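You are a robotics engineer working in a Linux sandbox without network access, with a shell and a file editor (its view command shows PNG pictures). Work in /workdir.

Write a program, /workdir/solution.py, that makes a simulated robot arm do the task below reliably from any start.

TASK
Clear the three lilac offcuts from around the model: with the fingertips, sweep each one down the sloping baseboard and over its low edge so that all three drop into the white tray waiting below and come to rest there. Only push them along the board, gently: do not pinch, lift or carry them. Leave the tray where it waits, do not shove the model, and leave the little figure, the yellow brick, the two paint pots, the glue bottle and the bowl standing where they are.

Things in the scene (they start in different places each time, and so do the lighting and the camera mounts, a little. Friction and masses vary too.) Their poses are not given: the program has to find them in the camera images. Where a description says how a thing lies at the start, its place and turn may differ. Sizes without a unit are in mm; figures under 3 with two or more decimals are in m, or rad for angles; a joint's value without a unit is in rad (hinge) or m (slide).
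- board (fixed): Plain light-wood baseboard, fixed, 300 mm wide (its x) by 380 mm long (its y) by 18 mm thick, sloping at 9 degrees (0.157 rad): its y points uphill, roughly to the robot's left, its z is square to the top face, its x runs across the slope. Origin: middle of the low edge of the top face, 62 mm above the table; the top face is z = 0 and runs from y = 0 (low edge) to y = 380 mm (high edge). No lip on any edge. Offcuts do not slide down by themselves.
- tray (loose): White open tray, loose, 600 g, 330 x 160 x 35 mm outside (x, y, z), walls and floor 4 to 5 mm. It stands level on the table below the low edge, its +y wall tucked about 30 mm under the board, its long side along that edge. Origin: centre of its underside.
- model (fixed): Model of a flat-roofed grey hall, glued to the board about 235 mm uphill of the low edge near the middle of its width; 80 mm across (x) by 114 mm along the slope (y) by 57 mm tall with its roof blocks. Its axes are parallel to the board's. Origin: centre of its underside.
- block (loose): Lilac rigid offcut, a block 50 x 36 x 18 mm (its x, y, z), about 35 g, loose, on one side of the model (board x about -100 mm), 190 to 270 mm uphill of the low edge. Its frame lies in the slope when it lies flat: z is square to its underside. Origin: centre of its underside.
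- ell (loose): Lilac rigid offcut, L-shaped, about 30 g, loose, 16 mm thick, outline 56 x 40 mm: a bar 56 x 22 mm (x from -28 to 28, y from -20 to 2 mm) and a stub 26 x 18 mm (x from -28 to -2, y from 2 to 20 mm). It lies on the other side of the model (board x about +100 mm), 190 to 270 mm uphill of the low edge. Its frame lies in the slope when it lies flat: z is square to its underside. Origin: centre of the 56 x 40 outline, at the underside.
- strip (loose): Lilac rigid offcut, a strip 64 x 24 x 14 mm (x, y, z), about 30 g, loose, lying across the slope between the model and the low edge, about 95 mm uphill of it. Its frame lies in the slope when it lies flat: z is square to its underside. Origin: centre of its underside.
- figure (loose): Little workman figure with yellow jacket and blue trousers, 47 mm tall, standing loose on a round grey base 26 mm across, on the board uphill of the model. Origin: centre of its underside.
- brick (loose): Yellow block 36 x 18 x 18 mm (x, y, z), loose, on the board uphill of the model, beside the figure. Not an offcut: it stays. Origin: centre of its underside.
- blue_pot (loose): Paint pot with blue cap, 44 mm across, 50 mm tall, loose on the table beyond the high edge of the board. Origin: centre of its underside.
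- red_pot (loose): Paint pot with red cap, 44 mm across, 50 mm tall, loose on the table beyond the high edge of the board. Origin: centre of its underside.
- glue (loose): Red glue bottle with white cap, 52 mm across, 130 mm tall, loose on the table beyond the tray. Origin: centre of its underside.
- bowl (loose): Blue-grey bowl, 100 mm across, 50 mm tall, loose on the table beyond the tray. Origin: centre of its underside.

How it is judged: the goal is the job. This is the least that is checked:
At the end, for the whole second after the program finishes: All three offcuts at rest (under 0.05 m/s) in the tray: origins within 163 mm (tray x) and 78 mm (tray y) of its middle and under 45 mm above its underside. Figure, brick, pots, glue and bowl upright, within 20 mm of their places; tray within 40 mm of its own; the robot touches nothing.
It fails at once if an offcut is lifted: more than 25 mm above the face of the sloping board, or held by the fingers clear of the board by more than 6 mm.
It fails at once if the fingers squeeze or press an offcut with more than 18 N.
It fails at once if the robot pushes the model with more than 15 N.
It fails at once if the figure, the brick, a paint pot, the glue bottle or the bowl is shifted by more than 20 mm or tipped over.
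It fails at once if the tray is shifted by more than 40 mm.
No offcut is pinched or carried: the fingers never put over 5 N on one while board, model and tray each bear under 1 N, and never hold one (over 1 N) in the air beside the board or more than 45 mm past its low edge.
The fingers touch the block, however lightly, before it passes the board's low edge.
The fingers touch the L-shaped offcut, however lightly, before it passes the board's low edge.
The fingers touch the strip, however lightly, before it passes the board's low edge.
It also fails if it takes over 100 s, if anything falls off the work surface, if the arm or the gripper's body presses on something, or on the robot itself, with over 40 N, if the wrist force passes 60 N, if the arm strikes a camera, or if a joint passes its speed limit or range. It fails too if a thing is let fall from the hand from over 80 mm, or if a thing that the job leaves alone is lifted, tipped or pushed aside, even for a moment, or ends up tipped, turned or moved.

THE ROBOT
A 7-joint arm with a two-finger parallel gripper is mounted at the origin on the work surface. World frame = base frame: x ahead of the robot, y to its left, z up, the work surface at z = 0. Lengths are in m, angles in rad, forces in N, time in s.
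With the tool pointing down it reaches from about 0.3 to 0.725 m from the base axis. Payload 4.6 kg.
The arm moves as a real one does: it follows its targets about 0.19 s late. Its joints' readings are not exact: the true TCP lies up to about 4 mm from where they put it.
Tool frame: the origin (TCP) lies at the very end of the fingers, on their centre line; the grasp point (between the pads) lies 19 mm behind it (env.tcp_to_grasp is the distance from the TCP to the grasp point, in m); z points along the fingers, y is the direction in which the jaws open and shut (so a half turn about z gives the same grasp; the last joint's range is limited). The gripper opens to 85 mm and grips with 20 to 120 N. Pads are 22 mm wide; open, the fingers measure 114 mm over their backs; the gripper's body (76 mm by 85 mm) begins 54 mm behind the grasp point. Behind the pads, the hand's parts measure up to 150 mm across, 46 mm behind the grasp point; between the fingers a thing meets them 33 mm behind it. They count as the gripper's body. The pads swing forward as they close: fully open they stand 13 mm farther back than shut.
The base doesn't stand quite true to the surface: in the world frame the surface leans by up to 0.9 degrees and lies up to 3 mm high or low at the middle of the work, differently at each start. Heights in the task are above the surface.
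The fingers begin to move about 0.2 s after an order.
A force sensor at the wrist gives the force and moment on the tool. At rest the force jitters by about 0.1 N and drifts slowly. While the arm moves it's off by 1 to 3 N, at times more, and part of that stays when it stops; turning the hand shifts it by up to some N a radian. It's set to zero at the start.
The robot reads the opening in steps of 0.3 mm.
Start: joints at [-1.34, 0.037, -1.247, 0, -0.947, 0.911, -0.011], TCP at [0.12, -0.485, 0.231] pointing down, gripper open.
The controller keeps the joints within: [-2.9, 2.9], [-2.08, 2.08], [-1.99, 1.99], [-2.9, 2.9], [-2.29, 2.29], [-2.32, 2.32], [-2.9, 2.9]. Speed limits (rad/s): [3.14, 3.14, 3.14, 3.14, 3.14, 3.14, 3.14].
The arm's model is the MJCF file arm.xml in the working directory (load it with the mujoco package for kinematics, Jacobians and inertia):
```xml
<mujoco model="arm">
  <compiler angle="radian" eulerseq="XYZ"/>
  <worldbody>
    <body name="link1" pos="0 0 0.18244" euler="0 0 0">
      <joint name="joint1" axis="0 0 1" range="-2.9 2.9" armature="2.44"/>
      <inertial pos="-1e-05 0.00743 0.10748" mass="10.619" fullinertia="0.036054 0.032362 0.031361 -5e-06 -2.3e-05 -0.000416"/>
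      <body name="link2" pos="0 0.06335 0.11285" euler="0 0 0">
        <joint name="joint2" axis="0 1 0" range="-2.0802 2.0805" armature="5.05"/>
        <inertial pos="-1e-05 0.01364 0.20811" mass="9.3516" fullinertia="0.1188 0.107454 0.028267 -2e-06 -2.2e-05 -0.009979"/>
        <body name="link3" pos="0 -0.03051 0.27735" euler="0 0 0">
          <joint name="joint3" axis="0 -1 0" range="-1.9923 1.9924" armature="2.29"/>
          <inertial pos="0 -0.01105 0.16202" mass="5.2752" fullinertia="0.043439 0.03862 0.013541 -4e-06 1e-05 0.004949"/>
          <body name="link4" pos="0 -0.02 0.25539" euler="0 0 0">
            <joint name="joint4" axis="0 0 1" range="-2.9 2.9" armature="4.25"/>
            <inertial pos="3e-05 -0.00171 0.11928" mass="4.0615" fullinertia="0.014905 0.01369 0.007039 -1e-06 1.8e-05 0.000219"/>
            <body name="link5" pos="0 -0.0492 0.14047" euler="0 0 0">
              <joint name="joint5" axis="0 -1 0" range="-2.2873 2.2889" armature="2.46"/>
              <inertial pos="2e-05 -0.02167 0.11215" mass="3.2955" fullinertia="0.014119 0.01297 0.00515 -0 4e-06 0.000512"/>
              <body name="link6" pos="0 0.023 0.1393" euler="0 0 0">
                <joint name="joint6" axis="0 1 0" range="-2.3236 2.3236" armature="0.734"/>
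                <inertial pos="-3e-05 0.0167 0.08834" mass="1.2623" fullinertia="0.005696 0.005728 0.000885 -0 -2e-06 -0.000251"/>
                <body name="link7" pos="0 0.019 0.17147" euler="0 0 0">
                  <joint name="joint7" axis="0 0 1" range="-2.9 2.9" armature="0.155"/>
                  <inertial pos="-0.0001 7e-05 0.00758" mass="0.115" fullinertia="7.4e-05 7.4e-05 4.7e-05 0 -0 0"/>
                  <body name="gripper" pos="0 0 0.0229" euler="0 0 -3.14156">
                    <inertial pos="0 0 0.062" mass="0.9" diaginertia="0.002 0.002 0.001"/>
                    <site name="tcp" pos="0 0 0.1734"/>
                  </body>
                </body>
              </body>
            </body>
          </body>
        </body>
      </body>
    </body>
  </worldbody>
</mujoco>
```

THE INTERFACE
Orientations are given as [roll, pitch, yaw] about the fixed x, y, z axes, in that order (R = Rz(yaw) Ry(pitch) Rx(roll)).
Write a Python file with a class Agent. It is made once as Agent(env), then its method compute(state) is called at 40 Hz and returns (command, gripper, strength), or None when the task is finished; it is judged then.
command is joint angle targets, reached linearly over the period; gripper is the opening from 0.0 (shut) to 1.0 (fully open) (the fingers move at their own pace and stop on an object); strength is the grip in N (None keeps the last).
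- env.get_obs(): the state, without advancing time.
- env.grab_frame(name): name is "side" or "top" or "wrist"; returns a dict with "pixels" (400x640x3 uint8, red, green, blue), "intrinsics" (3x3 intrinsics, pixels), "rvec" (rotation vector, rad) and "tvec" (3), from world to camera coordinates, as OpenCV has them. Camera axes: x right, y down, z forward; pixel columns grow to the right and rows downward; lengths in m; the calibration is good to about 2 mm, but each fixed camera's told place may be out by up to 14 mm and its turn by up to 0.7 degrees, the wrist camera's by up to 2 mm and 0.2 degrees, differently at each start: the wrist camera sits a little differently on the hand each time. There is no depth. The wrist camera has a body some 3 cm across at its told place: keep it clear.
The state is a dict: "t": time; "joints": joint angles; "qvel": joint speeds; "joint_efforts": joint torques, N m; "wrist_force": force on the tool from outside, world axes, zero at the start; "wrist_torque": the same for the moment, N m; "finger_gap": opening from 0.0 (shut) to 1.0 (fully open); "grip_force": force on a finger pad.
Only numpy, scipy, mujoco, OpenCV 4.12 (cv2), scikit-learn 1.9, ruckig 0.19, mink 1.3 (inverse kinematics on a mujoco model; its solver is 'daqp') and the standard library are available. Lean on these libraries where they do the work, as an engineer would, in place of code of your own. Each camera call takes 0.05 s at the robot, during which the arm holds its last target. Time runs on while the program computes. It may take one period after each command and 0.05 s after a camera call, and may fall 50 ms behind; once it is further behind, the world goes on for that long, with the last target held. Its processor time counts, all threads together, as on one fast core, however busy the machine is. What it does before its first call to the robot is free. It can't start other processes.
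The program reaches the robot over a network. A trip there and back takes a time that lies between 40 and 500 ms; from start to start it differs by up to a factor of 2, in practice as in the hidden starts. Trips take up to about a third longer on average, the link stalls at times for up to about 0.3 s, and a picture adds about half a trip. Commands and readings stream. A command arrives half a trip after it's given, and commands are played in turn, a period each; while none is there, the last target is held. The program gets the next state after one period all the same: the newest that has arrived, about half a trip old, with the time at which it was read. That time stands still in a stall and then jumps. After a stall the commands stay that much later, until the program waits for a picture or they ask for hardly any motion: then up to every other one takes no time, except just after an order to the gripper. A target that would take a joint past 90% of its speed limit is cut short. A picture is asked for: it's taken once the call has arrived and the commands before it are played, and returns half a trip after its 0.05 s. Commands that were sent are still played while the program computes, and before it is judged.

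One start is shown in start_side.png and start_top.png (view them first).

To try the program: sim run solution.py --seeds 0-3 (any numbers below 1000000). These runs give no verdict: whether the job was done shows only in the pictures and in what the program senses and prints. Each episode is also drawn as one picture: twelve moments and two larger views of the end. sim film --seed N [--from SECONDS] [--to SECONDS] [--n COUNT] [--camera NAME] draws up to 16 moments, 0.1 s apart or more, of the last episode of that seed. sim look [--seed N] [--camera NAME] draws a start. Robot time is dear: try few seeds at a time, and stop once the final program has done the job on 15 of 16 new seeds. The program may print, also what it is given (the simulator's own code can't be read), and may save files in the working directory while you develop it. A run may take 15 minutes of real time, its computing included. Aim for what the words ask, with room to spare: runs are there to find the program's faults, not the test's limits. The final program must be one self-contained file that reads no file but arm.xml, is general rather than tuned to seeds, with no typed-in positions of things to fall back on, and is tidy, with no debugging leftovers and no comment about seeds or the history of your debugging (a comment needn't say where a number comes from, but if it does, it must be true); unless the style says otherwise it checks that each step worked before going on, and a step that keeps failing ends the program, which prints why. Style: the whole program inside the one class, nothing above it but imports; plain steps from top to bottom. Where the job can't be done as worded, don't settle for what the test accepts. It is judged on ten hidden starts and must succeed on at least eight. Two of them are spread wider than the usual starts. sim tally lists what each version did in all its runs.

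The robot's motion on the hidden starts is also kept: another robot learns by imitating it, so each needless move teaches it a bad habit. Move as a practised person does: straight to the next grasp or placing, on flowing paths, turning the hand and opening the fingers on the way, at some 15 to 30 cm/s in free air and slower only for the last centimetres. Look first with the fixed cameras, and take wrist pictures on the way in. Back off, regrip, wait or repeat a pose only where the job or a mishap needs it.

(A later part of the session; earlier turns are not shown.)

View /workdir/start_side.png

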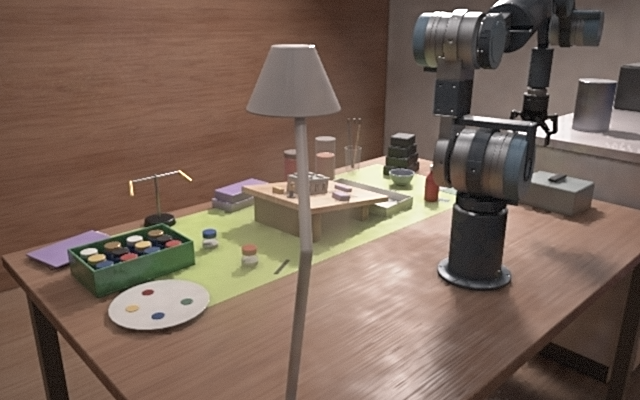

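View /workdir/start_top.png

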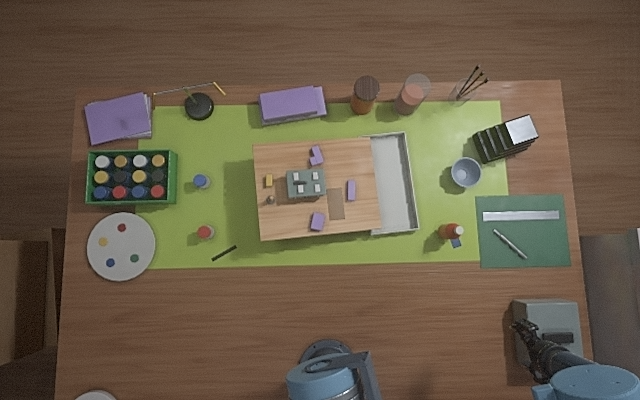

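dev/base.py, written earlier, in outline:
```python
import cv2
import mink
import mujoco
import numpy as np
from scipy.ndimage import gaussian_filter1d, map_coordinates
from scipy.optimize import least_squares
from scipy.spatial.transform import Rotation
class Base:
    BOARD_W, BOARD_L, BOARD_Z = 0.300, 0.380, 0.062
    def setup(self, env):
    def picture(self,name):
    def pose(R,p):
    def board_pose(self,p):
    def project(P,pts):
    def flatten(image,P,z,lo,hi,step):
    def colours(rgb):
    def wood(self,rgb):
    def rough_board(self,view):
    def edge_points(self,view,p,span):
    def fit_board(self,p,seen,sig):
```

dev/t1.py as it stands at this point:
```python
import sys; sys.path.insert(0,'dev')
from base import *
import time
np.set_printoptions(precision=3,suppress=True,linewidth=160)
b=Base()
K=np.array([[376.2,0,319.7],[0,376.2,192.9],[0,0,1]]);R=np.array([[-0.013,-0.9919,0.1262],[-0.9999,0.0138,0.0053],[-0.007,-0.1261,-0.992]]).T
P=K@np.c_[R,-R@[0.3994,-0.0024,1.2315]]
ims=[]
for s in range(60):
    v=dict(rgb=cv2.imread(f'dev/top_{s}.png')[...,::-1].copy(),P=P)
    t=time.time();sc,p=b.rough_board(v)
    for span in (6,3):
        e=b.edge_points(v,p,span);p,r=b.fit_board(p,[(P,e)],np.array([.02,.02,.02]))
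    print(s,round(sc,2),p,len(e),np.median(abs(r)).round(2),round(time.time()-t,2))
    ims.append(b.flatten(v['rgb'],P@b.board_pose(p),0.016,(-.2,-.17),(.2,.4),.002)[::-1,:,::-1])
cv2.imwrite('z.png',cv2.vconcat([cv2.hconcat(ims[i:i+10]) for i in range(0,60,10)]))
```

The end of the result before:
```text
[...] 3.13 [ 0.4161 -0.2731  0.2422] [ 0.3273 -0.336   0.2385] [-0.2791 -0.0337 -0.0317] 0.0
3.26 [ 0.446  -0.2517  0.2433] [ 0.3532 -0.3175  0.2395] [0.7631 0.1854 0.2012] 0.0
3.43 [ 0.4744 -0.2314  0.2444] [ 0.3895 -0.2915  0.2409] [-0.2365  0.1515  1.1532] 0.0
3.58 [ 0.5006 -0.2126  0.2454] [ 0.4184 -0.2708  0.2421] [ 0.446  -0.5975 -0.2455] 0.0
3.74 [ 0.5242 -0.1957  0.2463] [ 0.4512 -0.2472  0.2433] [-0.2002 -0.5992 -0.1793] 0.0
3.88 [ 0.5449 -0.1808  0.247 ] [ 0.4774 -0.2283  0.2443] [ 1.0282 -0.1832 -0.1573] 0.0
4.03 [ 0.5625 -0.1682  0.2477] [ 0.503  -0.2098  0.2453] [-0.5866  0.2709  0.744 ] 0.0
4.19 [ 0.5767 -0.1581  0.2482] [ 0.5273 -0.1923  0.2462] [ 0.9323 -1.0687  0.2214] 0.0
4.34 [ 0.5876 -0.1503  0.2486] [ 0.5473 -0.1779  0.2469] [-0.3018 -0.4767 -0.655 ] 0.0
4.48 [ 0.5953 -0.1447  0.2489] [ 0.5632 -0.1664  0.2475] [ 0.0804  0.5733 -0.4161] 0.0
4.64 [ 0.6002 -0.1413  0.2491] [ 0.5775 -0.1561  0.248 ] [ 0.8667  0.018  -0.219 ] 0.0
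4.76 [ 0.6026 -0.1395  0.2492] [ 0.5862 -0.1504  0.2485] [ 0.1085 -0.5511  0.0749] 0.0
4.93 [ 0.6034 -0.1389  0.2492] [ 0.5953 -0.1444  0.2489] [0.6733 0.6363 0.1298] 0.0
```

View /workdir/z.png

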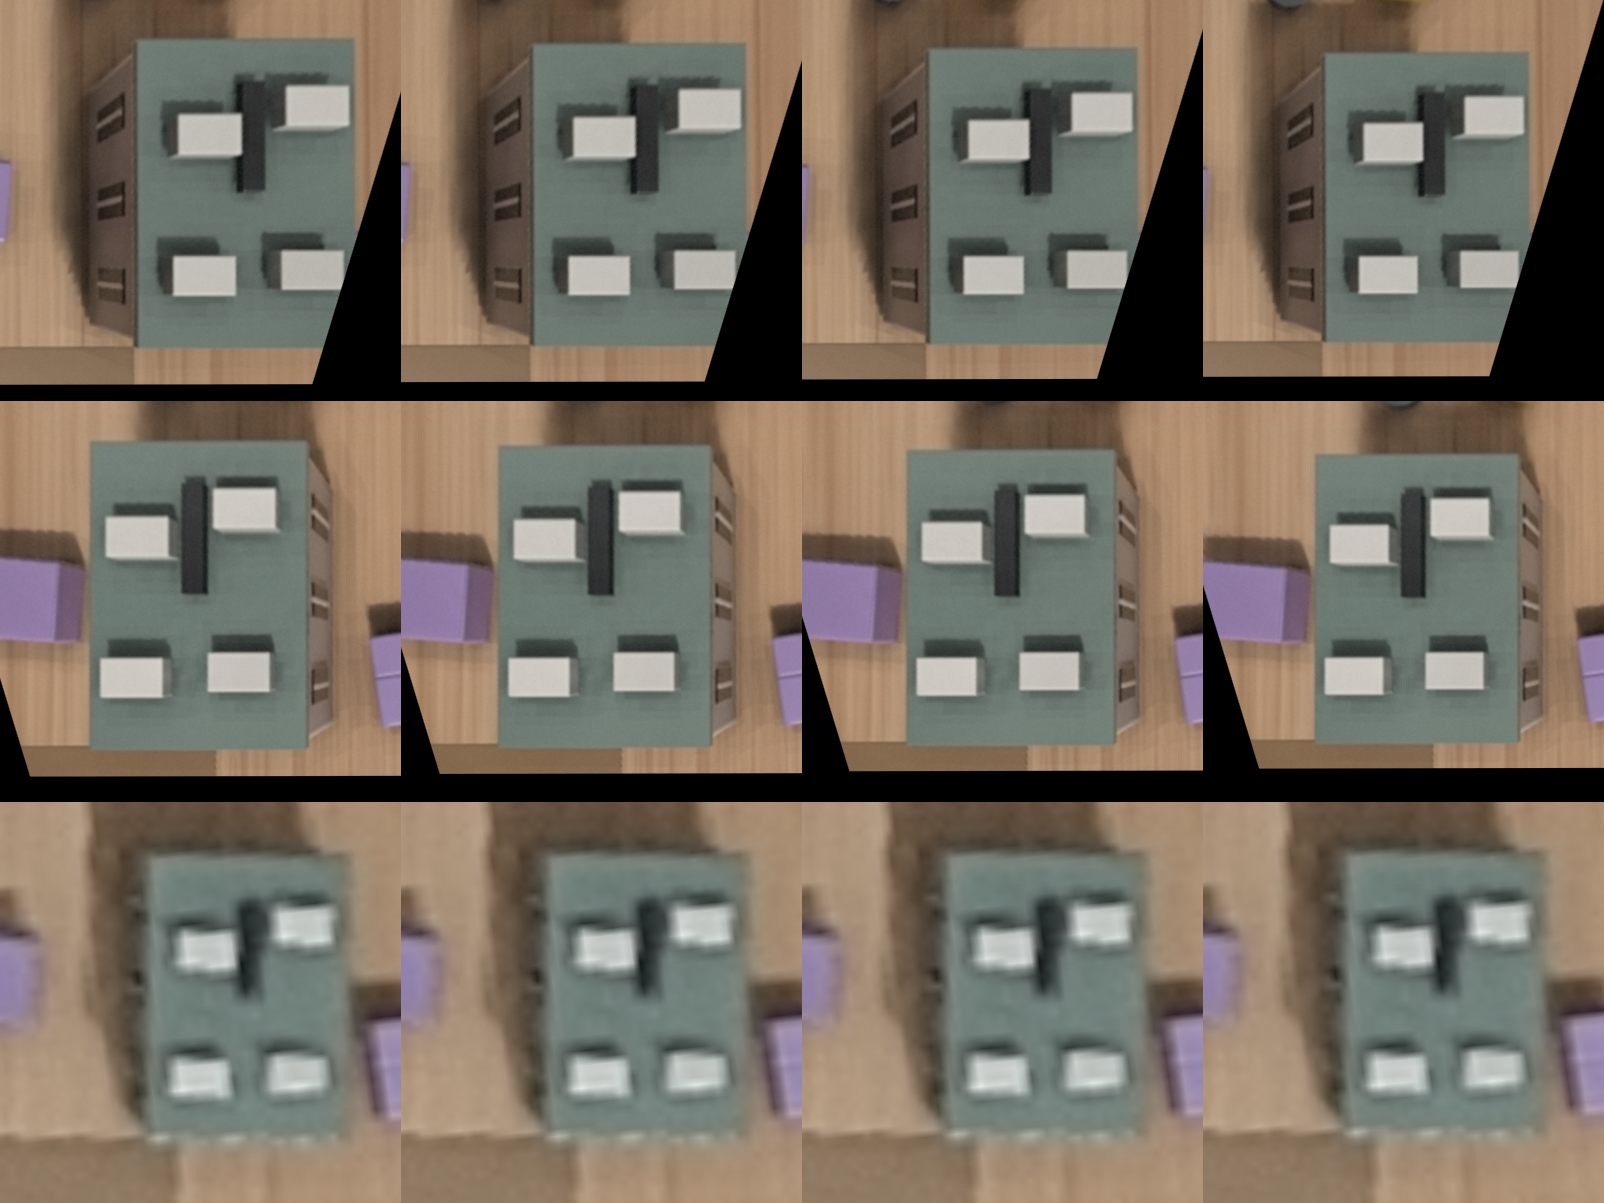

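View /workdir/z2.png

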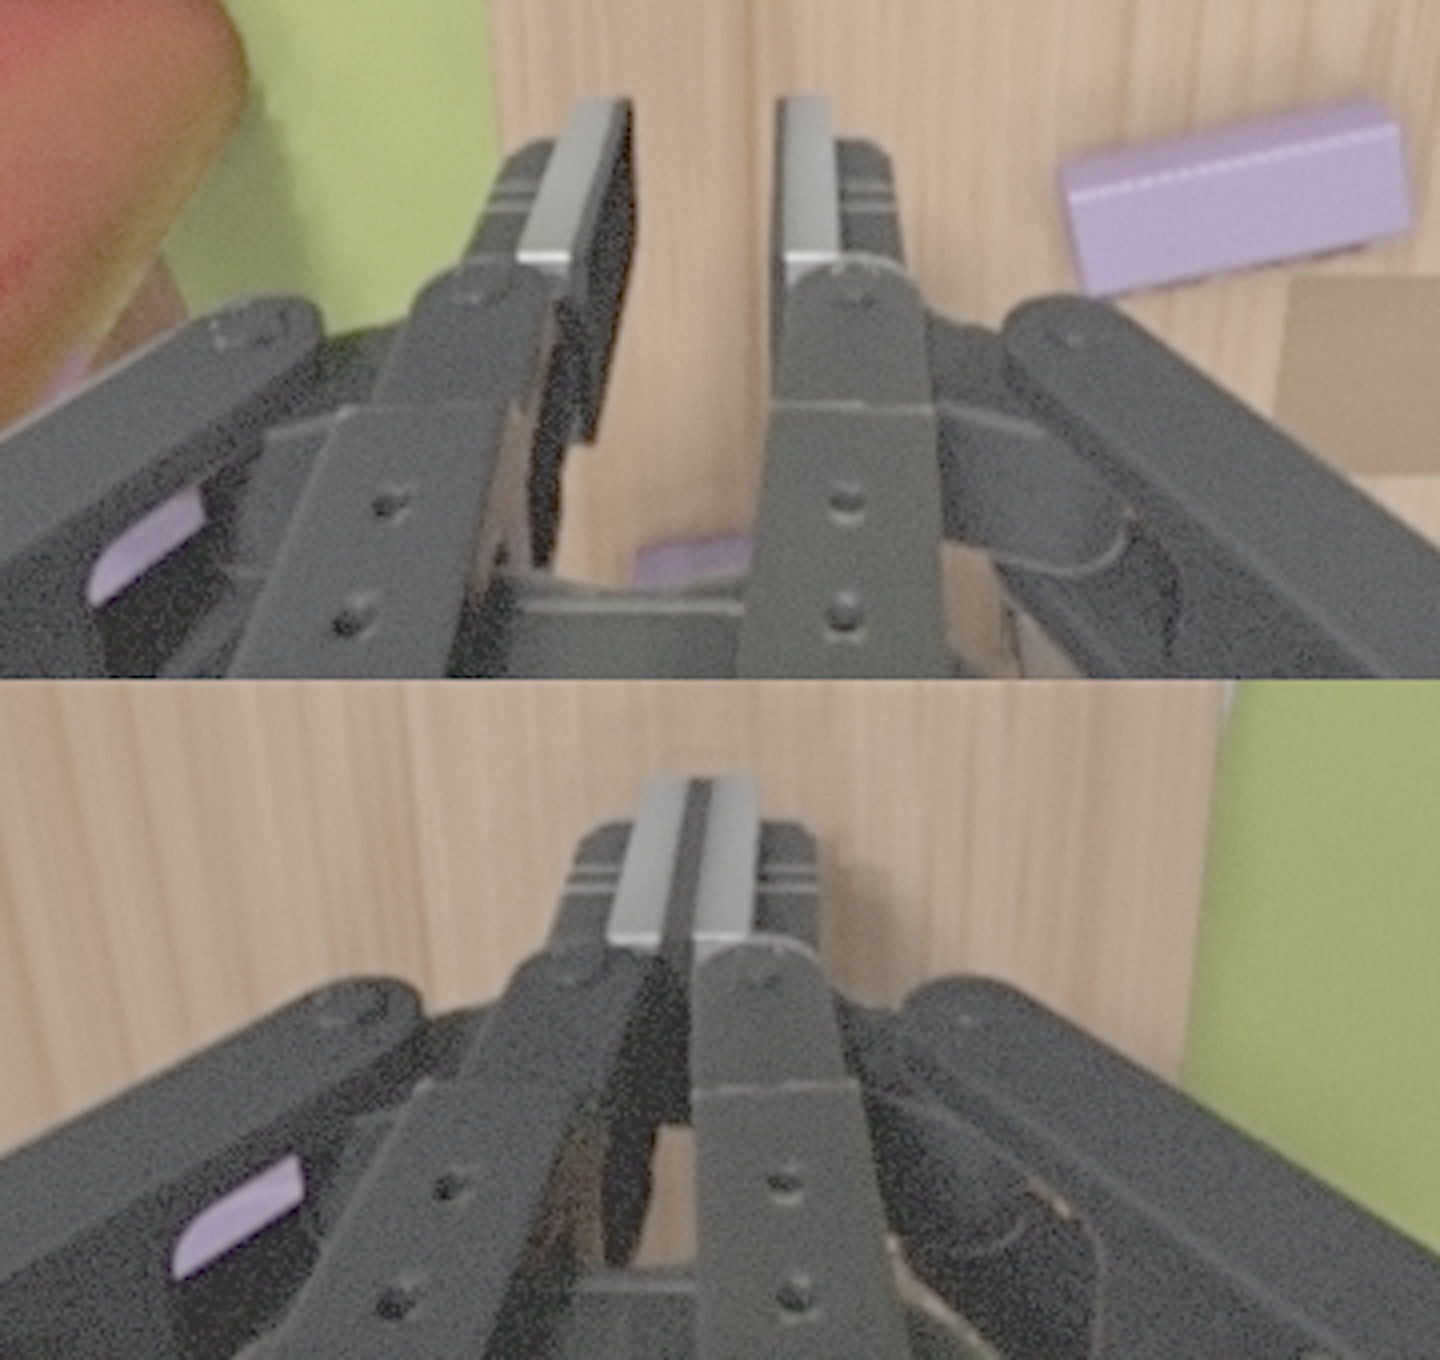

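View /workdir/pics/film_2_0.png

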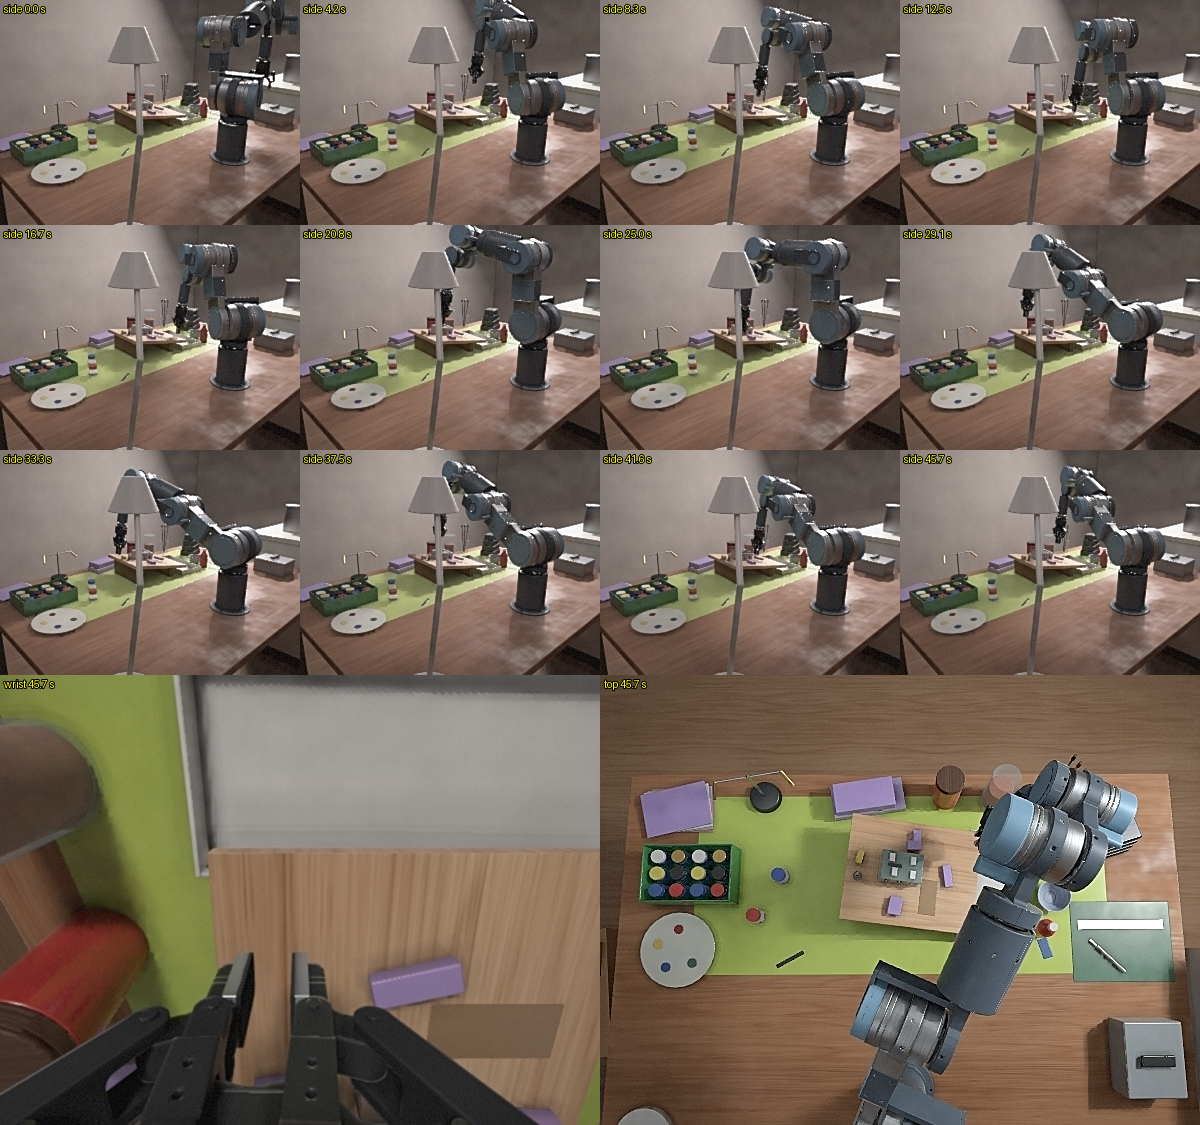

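```bash
cd /workdir; cat > dev/t3.py <<'E'
import sys; sys.path.insert(0,'dev')
from base import *
np.set_printoptions(precision=2,suppress=True,linewidth=200)
b=Base()
K=np.array([[376.2,0,319.7],[0,376.2,192.9],[0,0,1]]);R=np.array([[-0.013,-0.9919,0.1262],[-0.9999,0.0138,0.0053],[-0.007,-0.1261,-0.992]]).T
P=K@np.c_[R,-R@[0.3994,-0.0024,1.2315]]
C=[];G=[]
for s in range(60):
    v=dict(rgb=cv2.imread(f'dev/top_{s}.png')[...,::-1].copy(),P=P)
    sc,p=b.rough_board(v)
    for span in (6,3):
        e=b.edge_points(v,p,span);p,r=b.fit_board(p,[(P,e)],np.array([.02,.01,.01]))
    PB=P@b.board_pose(p)
    f=b.flatten(v['rgb'],PB,0.008,(-.15,0),(.15,.38),.001); rg,bg,g=b.colours(f)
    lil=(bg>0.1)&(rg>0.05); n,lab,st,cen=cv2.connectedComponentsWithStats(lil.astype(np.uint8))
    cs=sorted([cen[i]-[150,0] for i in range(1,n) if st[i,4]>500],key=lambda c:(c[1]>150,c[0]))
    f2=b.flatten(v['rgb'],PB,0.051,(-.15,0),(.15,.38),.001); r2,b2,_=b.colours(f2)
    roof=np.float32((r2<0.0)&(b2>-0.12)); k=np.pad(np.ones((115,81),np.float32),6,constant_values=-1)
    at=cv2.minMaxLoc(cv2.matchTemplate(roof,k,cv2.TM_CCORR))[3]; mx,my=at[0]+46-150,at[1]+63
    med=lambda im:[np.median(c) for c in b.colours(im)]
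    er=cv2.erode(lil.astype(np.uint8),np.ones((7,7)))>0
    C.append([med(f[10:70]),med(f[er]),med(f2[my-50:my+50,150+mx-35:150+mx+35]),med(b.flatten(v['rgb'],PB,-.04,(-.1,-.08),(.1,-.03),.002)),med(v['rgb'][280:310,150:480]),med(v['rgb'][225:245,160:180])])
    G.append([mx,my,*np.ravel(cs),mx-40-cs[1][0],cs[2][0]-mx-40,my-57-cs[0][1]])
C=np.array(C);G=np.array(G)
for i,n in enumerate('board lilac roof tray table mat'.split()): print(n,C[:,i].min(0),np.median(C[:,i],0),C[:,i].max(0))
print('table-board',(C[:,4]-C[:,0]).min(0),(C[:,4]-C[:,0]).max(0))
print('mx my strip block ell cl_block cl_ell cl_strip');print(G.min(0));print(np.median(G,0));print(G.max(0))
print(np.argsort(G[:,-2])[:8],np.sort(G[:,-2])[:8],np.argsort(G[:,-1])[:8],np.sort(G[:,-1])[:8],np.argsort(G[:,-3])[:4])
E
python dev/t3.py
cat > dev/push.py <<'E'
import mujoco,numpy as np,sys
from multiprocessing import Pool
SH={'block':[(0,0,25,18,9)],'strip':[(0,0,32,12,7)],'ell':[(0,-9,28,11,8),(-15,11,13,9,8)]}
def trial(a):
    name,yaw,g,dx,seed,v=a; r=np.random.default_rng(seed)
    mu=r.uniform(.25,.8); mf=r.uniform(.3,1.2); h=r.uniform(4,10)*1e-3
    geoms=''.join(f'<geom type="box" pos="{x/1e3} {y/1e3} {c/1e3}" size="{p/1e3} {q/1e3} {c/1e3}" density="1100" friction="0.01"/>' for x,y,p,q,c in SH[name])
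    pads=''.join(f'<geom type="box" pos="{s*(g/2+3.75)/1e3} 0 .019" size=".00375 .011 .019" friction="{mf}" mass="1"/>' for s in(-1,1))
    m=mujoco.MjModel.from_xml_string(f'''<mujoco><compiler angle="degree"/><option timestep="0.002" gravity="0 -1.534 -9.69" cone="elliptic" impratio="10" integrator="implicitfast"/><worldbody>
    <geom type="box" pos="0 .19 -.009" size=".3 .19 .009" friction="{mu}"/><geom type="plane" size="1 1 1" pos="0 0 -.057" euler="-9 0 0" friction=".5"/>
    <body pos="0 .26 0" euler="0 0 {yaw}"><freejoint/>{geoms}</body>
    <body pos="0 0 {h}" gravcomp="1"><joint name="x" type="slide" axis="1 0 0"/><joint name="y" type="slide" axis="0 1 0"/>{pads}</body></worldbody>
    <actuator><position joint="x" kp="20000" kv="400"/><position joint="y" kp="20000" kv="400"/></actuator></mujoco>''')
    d=mujoco.MjData(m); mujoco.mj_forward(m,d); x0=d.xipos[1,0]+dx/1e3+r.uniform(-3,3)*1e-3; c0=d.xipos[1,0]
    steer=r.uniform(-.03,.03); d.qpos[7:]=d.ctrl[:]=x0,.315; y=.315; off=None
    while y>0.006:
        y-=v*.01; d.ctrl[:]=x0+steer*np.clip((.15-y)/.15,0,1),y; mujoco.mj_step(m,d,5)
        if off is None and d.xipos[1,1]<0: off=d.xipos[1,0]-c0-steer
    mujoco.mj_step(m,d,400)
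    return d.xipos[1,2]<-.02, abs(d.xipos[1,0]-c0-steer)*1e3, d.xipos[1,1]*1e3
if __name__=='__main__':
  with Pool(4) as P:
    for name in SH:
        yaws=[-45,-30,-15,0,15,30,45,90,135,180,270] 
        print(name,yaws)
        for g in (10,16,22,28):
            for dx in (-5,0,5,10):
                R=np.array(P.map(trial,[(name,y,g,dx,s+100*i,.1) for i,y in enumerate(yaws) for s in range(8)])).reshape(len(yaws),8,3)
                print(g,dx,(8-R[...,0].sum(1)).astype(int),'lat',R[...,1][R[...,0]>0].max().round(),'y',R[...,2][R[...,0]>0].min().round(),R[...,2][R[...,0]>0].max().round())
E
time python dev/push.py
```

```text
board [  0.1   -0.24 134.  ] [  0.13  -0.21 158.  ] [  0.19  -0.15 181.  ]
lilac [  0.09   0.21 118.  ] [  0.1    0.24 139.  ] [  0.12   0.25 157.  ]
roof [ -0.13  -0.06 103.  ] [ -0.11  -0.04 129.5 ] [ -0.07  -0.02 148.  ]
tray [ -0.04  -0.05 166.  ] [ -0.01  -0.01 184.  ] [  0.02   0.01 202.  ]
table [ 0.22 -0.3  74.  ] [ 0.27 -0.25 97.  ] [  0.31  -0.2  116.  ]
mat [ -0.12  -0.66 106.  ] [ -0.1   -0.62 144.  ] [ -0.09  -0.53 176.  ]
table-board [  0.07  -0.11 -88.  ] [  0.19   0.02 -22.  ]
mx my strip block ell cl_block cl_ell cl_strip
[ -11.    227.    -28.67   84.27 -110.35  188.56   91.04  189.49   47.62   43.44   69.92]
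[  -1.5   234.5     9.52   95.99 -102.96  230.56   98.36  229.11   61.84   61.38   82.22]
[  9.   240.    30.43 105.   -94.62 268.07 107.26 265.29  78.35  73.18  95.79]
[18 44 45 30  0 26 56 21] [43.44 46.8  47.04 47.16 47.58 48.35 48.84 49.37] [12 31 56 28 13 39 34 47] [69.92 70.13 71.66 71.73 72.65 74.07 74.15 75.  ] [ 7 33 54 41]
block [-45, -30, -15, 0, 15, 30, 45, 90, 135, 180, 270]
10 -5 [7 4 1 0 0 0 2 0 7 0 0] lat 59.0 y -51.0 -17.0
10 0 [4 0 0 0 0 0 2 0 3 0 0] lat 50.0 y -57.0 -18.0
10 5 [2 2 0 0 0 3 4 0 1 0 0] lat 51.0 y -60.0 -17.0
10 10 [8 7 4 3 6 8 5 1 8 3 0] lat 44.0 y -58.0 -14.0
16 -5 [0 1 1 0 0 0 0 0 1 0 0] lat 56.0 y -53.0 -14.0
16 0 [0 0 0 0 0 0 1 0 0 0 0] lat 59.0 y -59.0 -18.0
16 5 [0 0 0 0 0 3 2 0 0 0 0] lat 52.0 y -57.0 -19.0
16 10 [3 5 0 2 3 4 3 0 4 0 0] lat 53.0 y -54.0 -19.0
22 -5 [0 0 0 0 0 0 0 0 0 0 0] lat 33.0 y -57.0 -19.0
22 0 [0 0 0 0 0 0 0 0 0 0 0] lat 45.0 y -54.0 -19.0
22 5 [0 0 0 0 0 0 0 0 0 0 0] lat 50.0 y -53.0 -19.0
22 10 [0 1 0 0 0 0 0 0 0 0 0] lat 53.0 y -61.0 -19.0
28 -5 [0 0 0 0 0 0 0 0 0 0 0] lat 29.0 y -55.0 -19.0
28 0 [0 0 0 0 0 0 0 0 0 0 0] lat 27.0 y -50.0 -16.0
28 5 [0 0 0 0 0 0 0 0 0 0 0] lat 29.0 y -57.0 -18.0
28 10 [0 0 0 0 0 0 0 0 0 0 0] lat 36.0 y -56.0 -18.0
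strip [-45, -30, -15, 0, 15, 30, 45, 90, 135, 180, 270]
10 -5 [2 0 1 1 0 1 8 5 1 1 6] lat 54.0 y -83.0 -20.0
10 0 [0 1 0 0 0 0 3 5 0 0 8] lat 67.0 y -40.0 -21.0
10 5 [6 4 0 2 1 0 2 5 8 0 5] lat 45.0 y -81.0 -20.0
10 10 [8 8 4 4 5 4 7 6 8 3 5] lat 59.0 y -37.0 -23.0
16 -5 [5 0 0 0 0 0 5 2 2 0 0] lat 53.0 y -54.0 -21.0
16 0 [0 0 0 0 0 0 0 4 0 0 7] lat 31.0 y -55.0 -21.0
16 5 [2 1 0 0 0 0 3 1 5 0 2] lat 57.0 y -63.0 -14.0
16 10 [8 5 1 2 2 4 8 3 8 1 3] lat 68.0 y -83.0 -17.0
22 -5 [7 0 0 0 0 0 1 0 6 0 0] lat 59.0 y -39.0 -21.0
22 0 [0 0 0 0 0 0 0 1 0 0 1] lat 48.0 y -42.0 -19.0
22 5 [0 1 0 0 0 0 3 0 0 0 0] lat 70.0 y -41.0 -16.0
22 10 [6 3 0 1 1 3 5 2 7 0 1] lat 58.0 y -84.0 -20.0
28 -5 [0 0 0 0 0 0 0 5 1 0 5] lat 71.0 y -54.0 -19.0
28 0 [0 0 0 0 0 0 1 8 0 0 8] lat 49.0 y -40.0 -20.0
28 5 [0 0 0 0 0 0 2 4 0 0 7] lat 44.0 y -56.0 -14.0
28 10 [1 1 0 0 0 2 2 0 3 0 1] lat 56.0 y -79.0 -21.0
ell [-45, -30, -15, 0, 15, 30, 45, 90, 135, 180, 270]
10 -5 [0 3 2 4 7 7 8 1 4 0 4] lat 71.0 y -64.0 -18.0
10 0 [0 2 4 6 5 8 4 3 0 0 3] lat 59.0 y -56.0 -17.0
10 5 [1 4 5 3 6 8 6 0 5 0 4] lat 45.0 y -54.0 -13.0
10 10 [6 6 3 5 8 8 8 1 8 4 1] lat 45.0 y -51.0 -15.0
16 -5 [0 0 3 5 6 7 8 2 8 0 3] lat 56.0 y -80.0 -19.0
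16 0 [0 3 6 5 4 5 6 8 0 0 5] lat 38.0 y -57.0 -16.0
16 5 [1 3 5 4 5 8 6 2 0 0 5] lat 52.0 y -55.0 -17.0
16 10 [1 4 3 2 8 8 8 0 7 1 5] lat 48.0 y -52.0 -15.0
22 -5 [0 0 0 3 1 1 3 2 5 0 3] lat 57.0 y -59.0 -14.0
22 0 [0 0 3 2 0 1 2 5 3 0 6] lat 55.0 y -61.0 -16.0
22 5 [0 0 0 1 0 2 2 4 0 0 5] lat 49.0 y -57.0 -17.0
22 10 [0 3 1 1 4 8 8 0 2 1 4] lat 50.0 y -57.0 -16.0
28 -5 [0 0 0 0 0 0 0 2 1 0 0] lat 62.0 y -53.0 -17.0
28 0 [0 0 0 0 0 0 0 4 1 0 4] lat 38.0 y -58.0 -18.0
28 5 [0 0 0 0 0 0 2 0 0 0 4] lat 47.0 y -54.0 -16.0
28 10 [0 0 0 0 2 2 4 0 0 0 0] lat 52.0 y -54.0 -17.0

real	1m9.321s
user	4m12.394s
sys	0m0.438s
```

```bash
cd /workdir; python - <<'E'
s=open('dev/push.py').read()
s=s.replace("name,yaw,g,dx,seed,v=a","name,yaw,g,dx,seed,v,psi=a").replace('gravcomp="1">','gravcomp="1">').replace("{pads}</body>",'<body euler="0 0 {psi}" gravcomp="1">{pads}</body></body>').replace('<body pos="0 0 {h}" gravcomp="1">','<body pos="0 0 {h}" gravcomp="1"><inertial pos="0 0 0" mass="1" diaginertia="1 1 1"/>')
s=s.replace("y-=v*.01;","y-=v*.002;").replace("mujoco.mj_step(m,d,5)","mujoco.mj_step(m,d)").replace(".315",".33").replace("d.ctrl[:]=x0+steer*np.clip((.15-y)/.15,0,1),y","d.ctrl[:]=x0+steer*min(max((.15-y)/.15,0),1),y")
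s=s[:s.index("if __name__")]+'''if __name__=='__main__':
  with Pool(4) as P:
    yaws=[-45,-30,-15,0,15,30,45]; N=10
    def go(name,g,dx,f,l):
        R=np.array(P.map(trial,[(name,y,g,dx,s+100*i,.1,f(y)) for i,y in enumerate(yaws) for s in range(N)])).reshape(len(yaws),N,3)
        print(name,l,g,dx,(N-R[...,0].sum(1)).astype(int),'lat',np.percentile(R[...,1][R[...,0]>0],[50,90,100]).round(),flush=True)
    for g in (24,28,32,36):
        for dx in (0,4,8):
            go('ell',g,dx,lambda y:0,'0')
            go('ell',g,dx,lambda y:-20,'-20')
            go('ell',g,dx,lambda y:np.clip(y-28,-30,30),'fit')
    for n in('block','strip'):
      for g in (24,28,32):
        for dx in (0,5):
            go(n,g,dx,lambda y:0,'0')
'''
open('dev/push.py','w').write(s)
E
time python dev/push.py
```

```text
ell 0 24 0 [0 0 0 1 0 0 0] lat [30. 37. 52.]
ell -20 24 0 [1 2 0 0 0 0 0] lat [13. 22. 49.]
ell fit 24 0 [5 5 0 0 0 1 7] lat [20. 32. 42.]
ell 0 24 4 [0 1 0 0 0 0 0] lat [32. 40. 63.]
ell -20 24 4 [1 2 0 0 0 0 0] lat [18. 34. 57.]
ell fit 24 4 [5 5 0 0 0 1 1] lat [14. 35. 52.]
ell 0 24 8 [0 0 0 0 1 4 5] lat [32. 44. 51.]
ell -20 24 8 [0 1 0 0 0 1 8] lat [21. 29. 60.]
ell fit 24 8 [6 3 0 0 1 3 1] lat [15. 37. 47.]
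ell 0 28 0 [0 0 0 0 0 0 0] lat [31. 35. 43.]
ell -20 28 0 [1 6 6 0 0 0 0] lat [12. 41. 46.]
ell fit 28 0 [8 9 3 0 0 0 6] lat [16. 34. 44.]
ell 0 28 4 [0 0 0 0 0 0 2] lat [32. 38. 43.]
ell -20 28 4 [ 1 10  0  0  0  0  4] lat [16. 44. 56.]
ell fit 28 4 [ 1 10  0  0  0  0  1] lat [17. 36. 46.]
ell 0 28 8 [0 0 0 0 0 2 7] lat [33. 42. 50.]
ell -20 28 8 [2 7 0 0 0 2 8] lat [19. 49. 59.]
ell fit 28 8 [3 8 0 0 0 1 0] lat [17. 35. 54.]
ell 0 32 0 [0 0 0 0 0 0 0] lat [ 3. 25. 34.]
ell -20 32 0 [0 0 0 0 0 0 0] lat [ 3.  9. 53.]
ell fit 32 0 [0 1 2 0 0 0 0] lat [ 5. 16. 36.]
ell 0 32 4 [0 0 0 0 0 0 2] lat [ 7. 25. 47.]
ell -20 32 4 [0 1 0 0 0 0 1] lat [ 5. 15. 53.]
ell fit 32 4 [1 0 0 0 0 0 0] lat [ 9. 21. 48.]
ell 0 32 8 [0 0 0 0 0 0 3] lat [17. 28. 56.]
ell -20 32 8 [1 0 0 0 0 2 8] lat [ 9. 15. 50.]
ell fit 32 8 [0 0 2 0 0 1 0] lat [13. 22. 53.]
ell 0 36 0 [0 0 0 0 0 0 0] lat [ 6. 14. 33.]
ell -20 36 0 [0 0 0 0 0 0 0] lat [ 4.  8. 28.]
ell fit 36 0 [0 0 1 0 0 0 1] lat [ 5. 14. 28.]
ell 0 36 4 [0 0 0 0 0 0 0] lat [ 3. 10. 26.]
ell -20 36 4 [0 0 0 0 0 0 3] lat [ 4. 13. 17.]
ell fit 36 4 [0 2 0 0 0 0 2] lat [ 5. 17. 51.]
ell 0 36 8 [0 0 0 0 0 0 1] lat [ 5. 22. 33.]
ell -20 36 8 [0 0 0 0 0 1 6] lat [ 9. 17. 40.]
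ell fit 36 8 [1 1 2 0 0 1 1] lat [ 7. 19. 57.]
block 0 24 0 [0 0 0 0 0 0 0] lat [12. 23. 52.]
block 0 24 5 [0 0 0 0 0 0 0] lat [13. 25. 52.]
block 0 28 0 [0 0 0 0 0 0 0] lat [15. 21. 24.]
block 0 28 5 [0 0 0 0 0 0 0] lat [16. 24. 40.]
block 0 32 0 [0 0 0 0 0 0 0] lat [15. 21. 28.]
block 0 32 5 [0 0 0 0 0 0 0] lat [15. 26. 29.]
strip 0 24 0 [1 0 0 0 0 0 1] lat [11. 21. 62.]
strip 0 24 5 [0 1 0 0 0 0 5] lat [11. 28. 42.]
strip 0 28 0 [0 0 0 0 0 0 1] lat [12. 20. 69.]
strip 0 28 5 [0 1 0 0 0 0 4] lat [11. 24. 53.]
strip 0 32 0 [0 0 0 0 0 0 0] lat [11. 20. 27.]
strip 0 32 5 [0 0 0 0 0 0 0] lat [11. 20. 53.]

real	1m6.637s
user	3m57.194s
sys	0m0.514s
```

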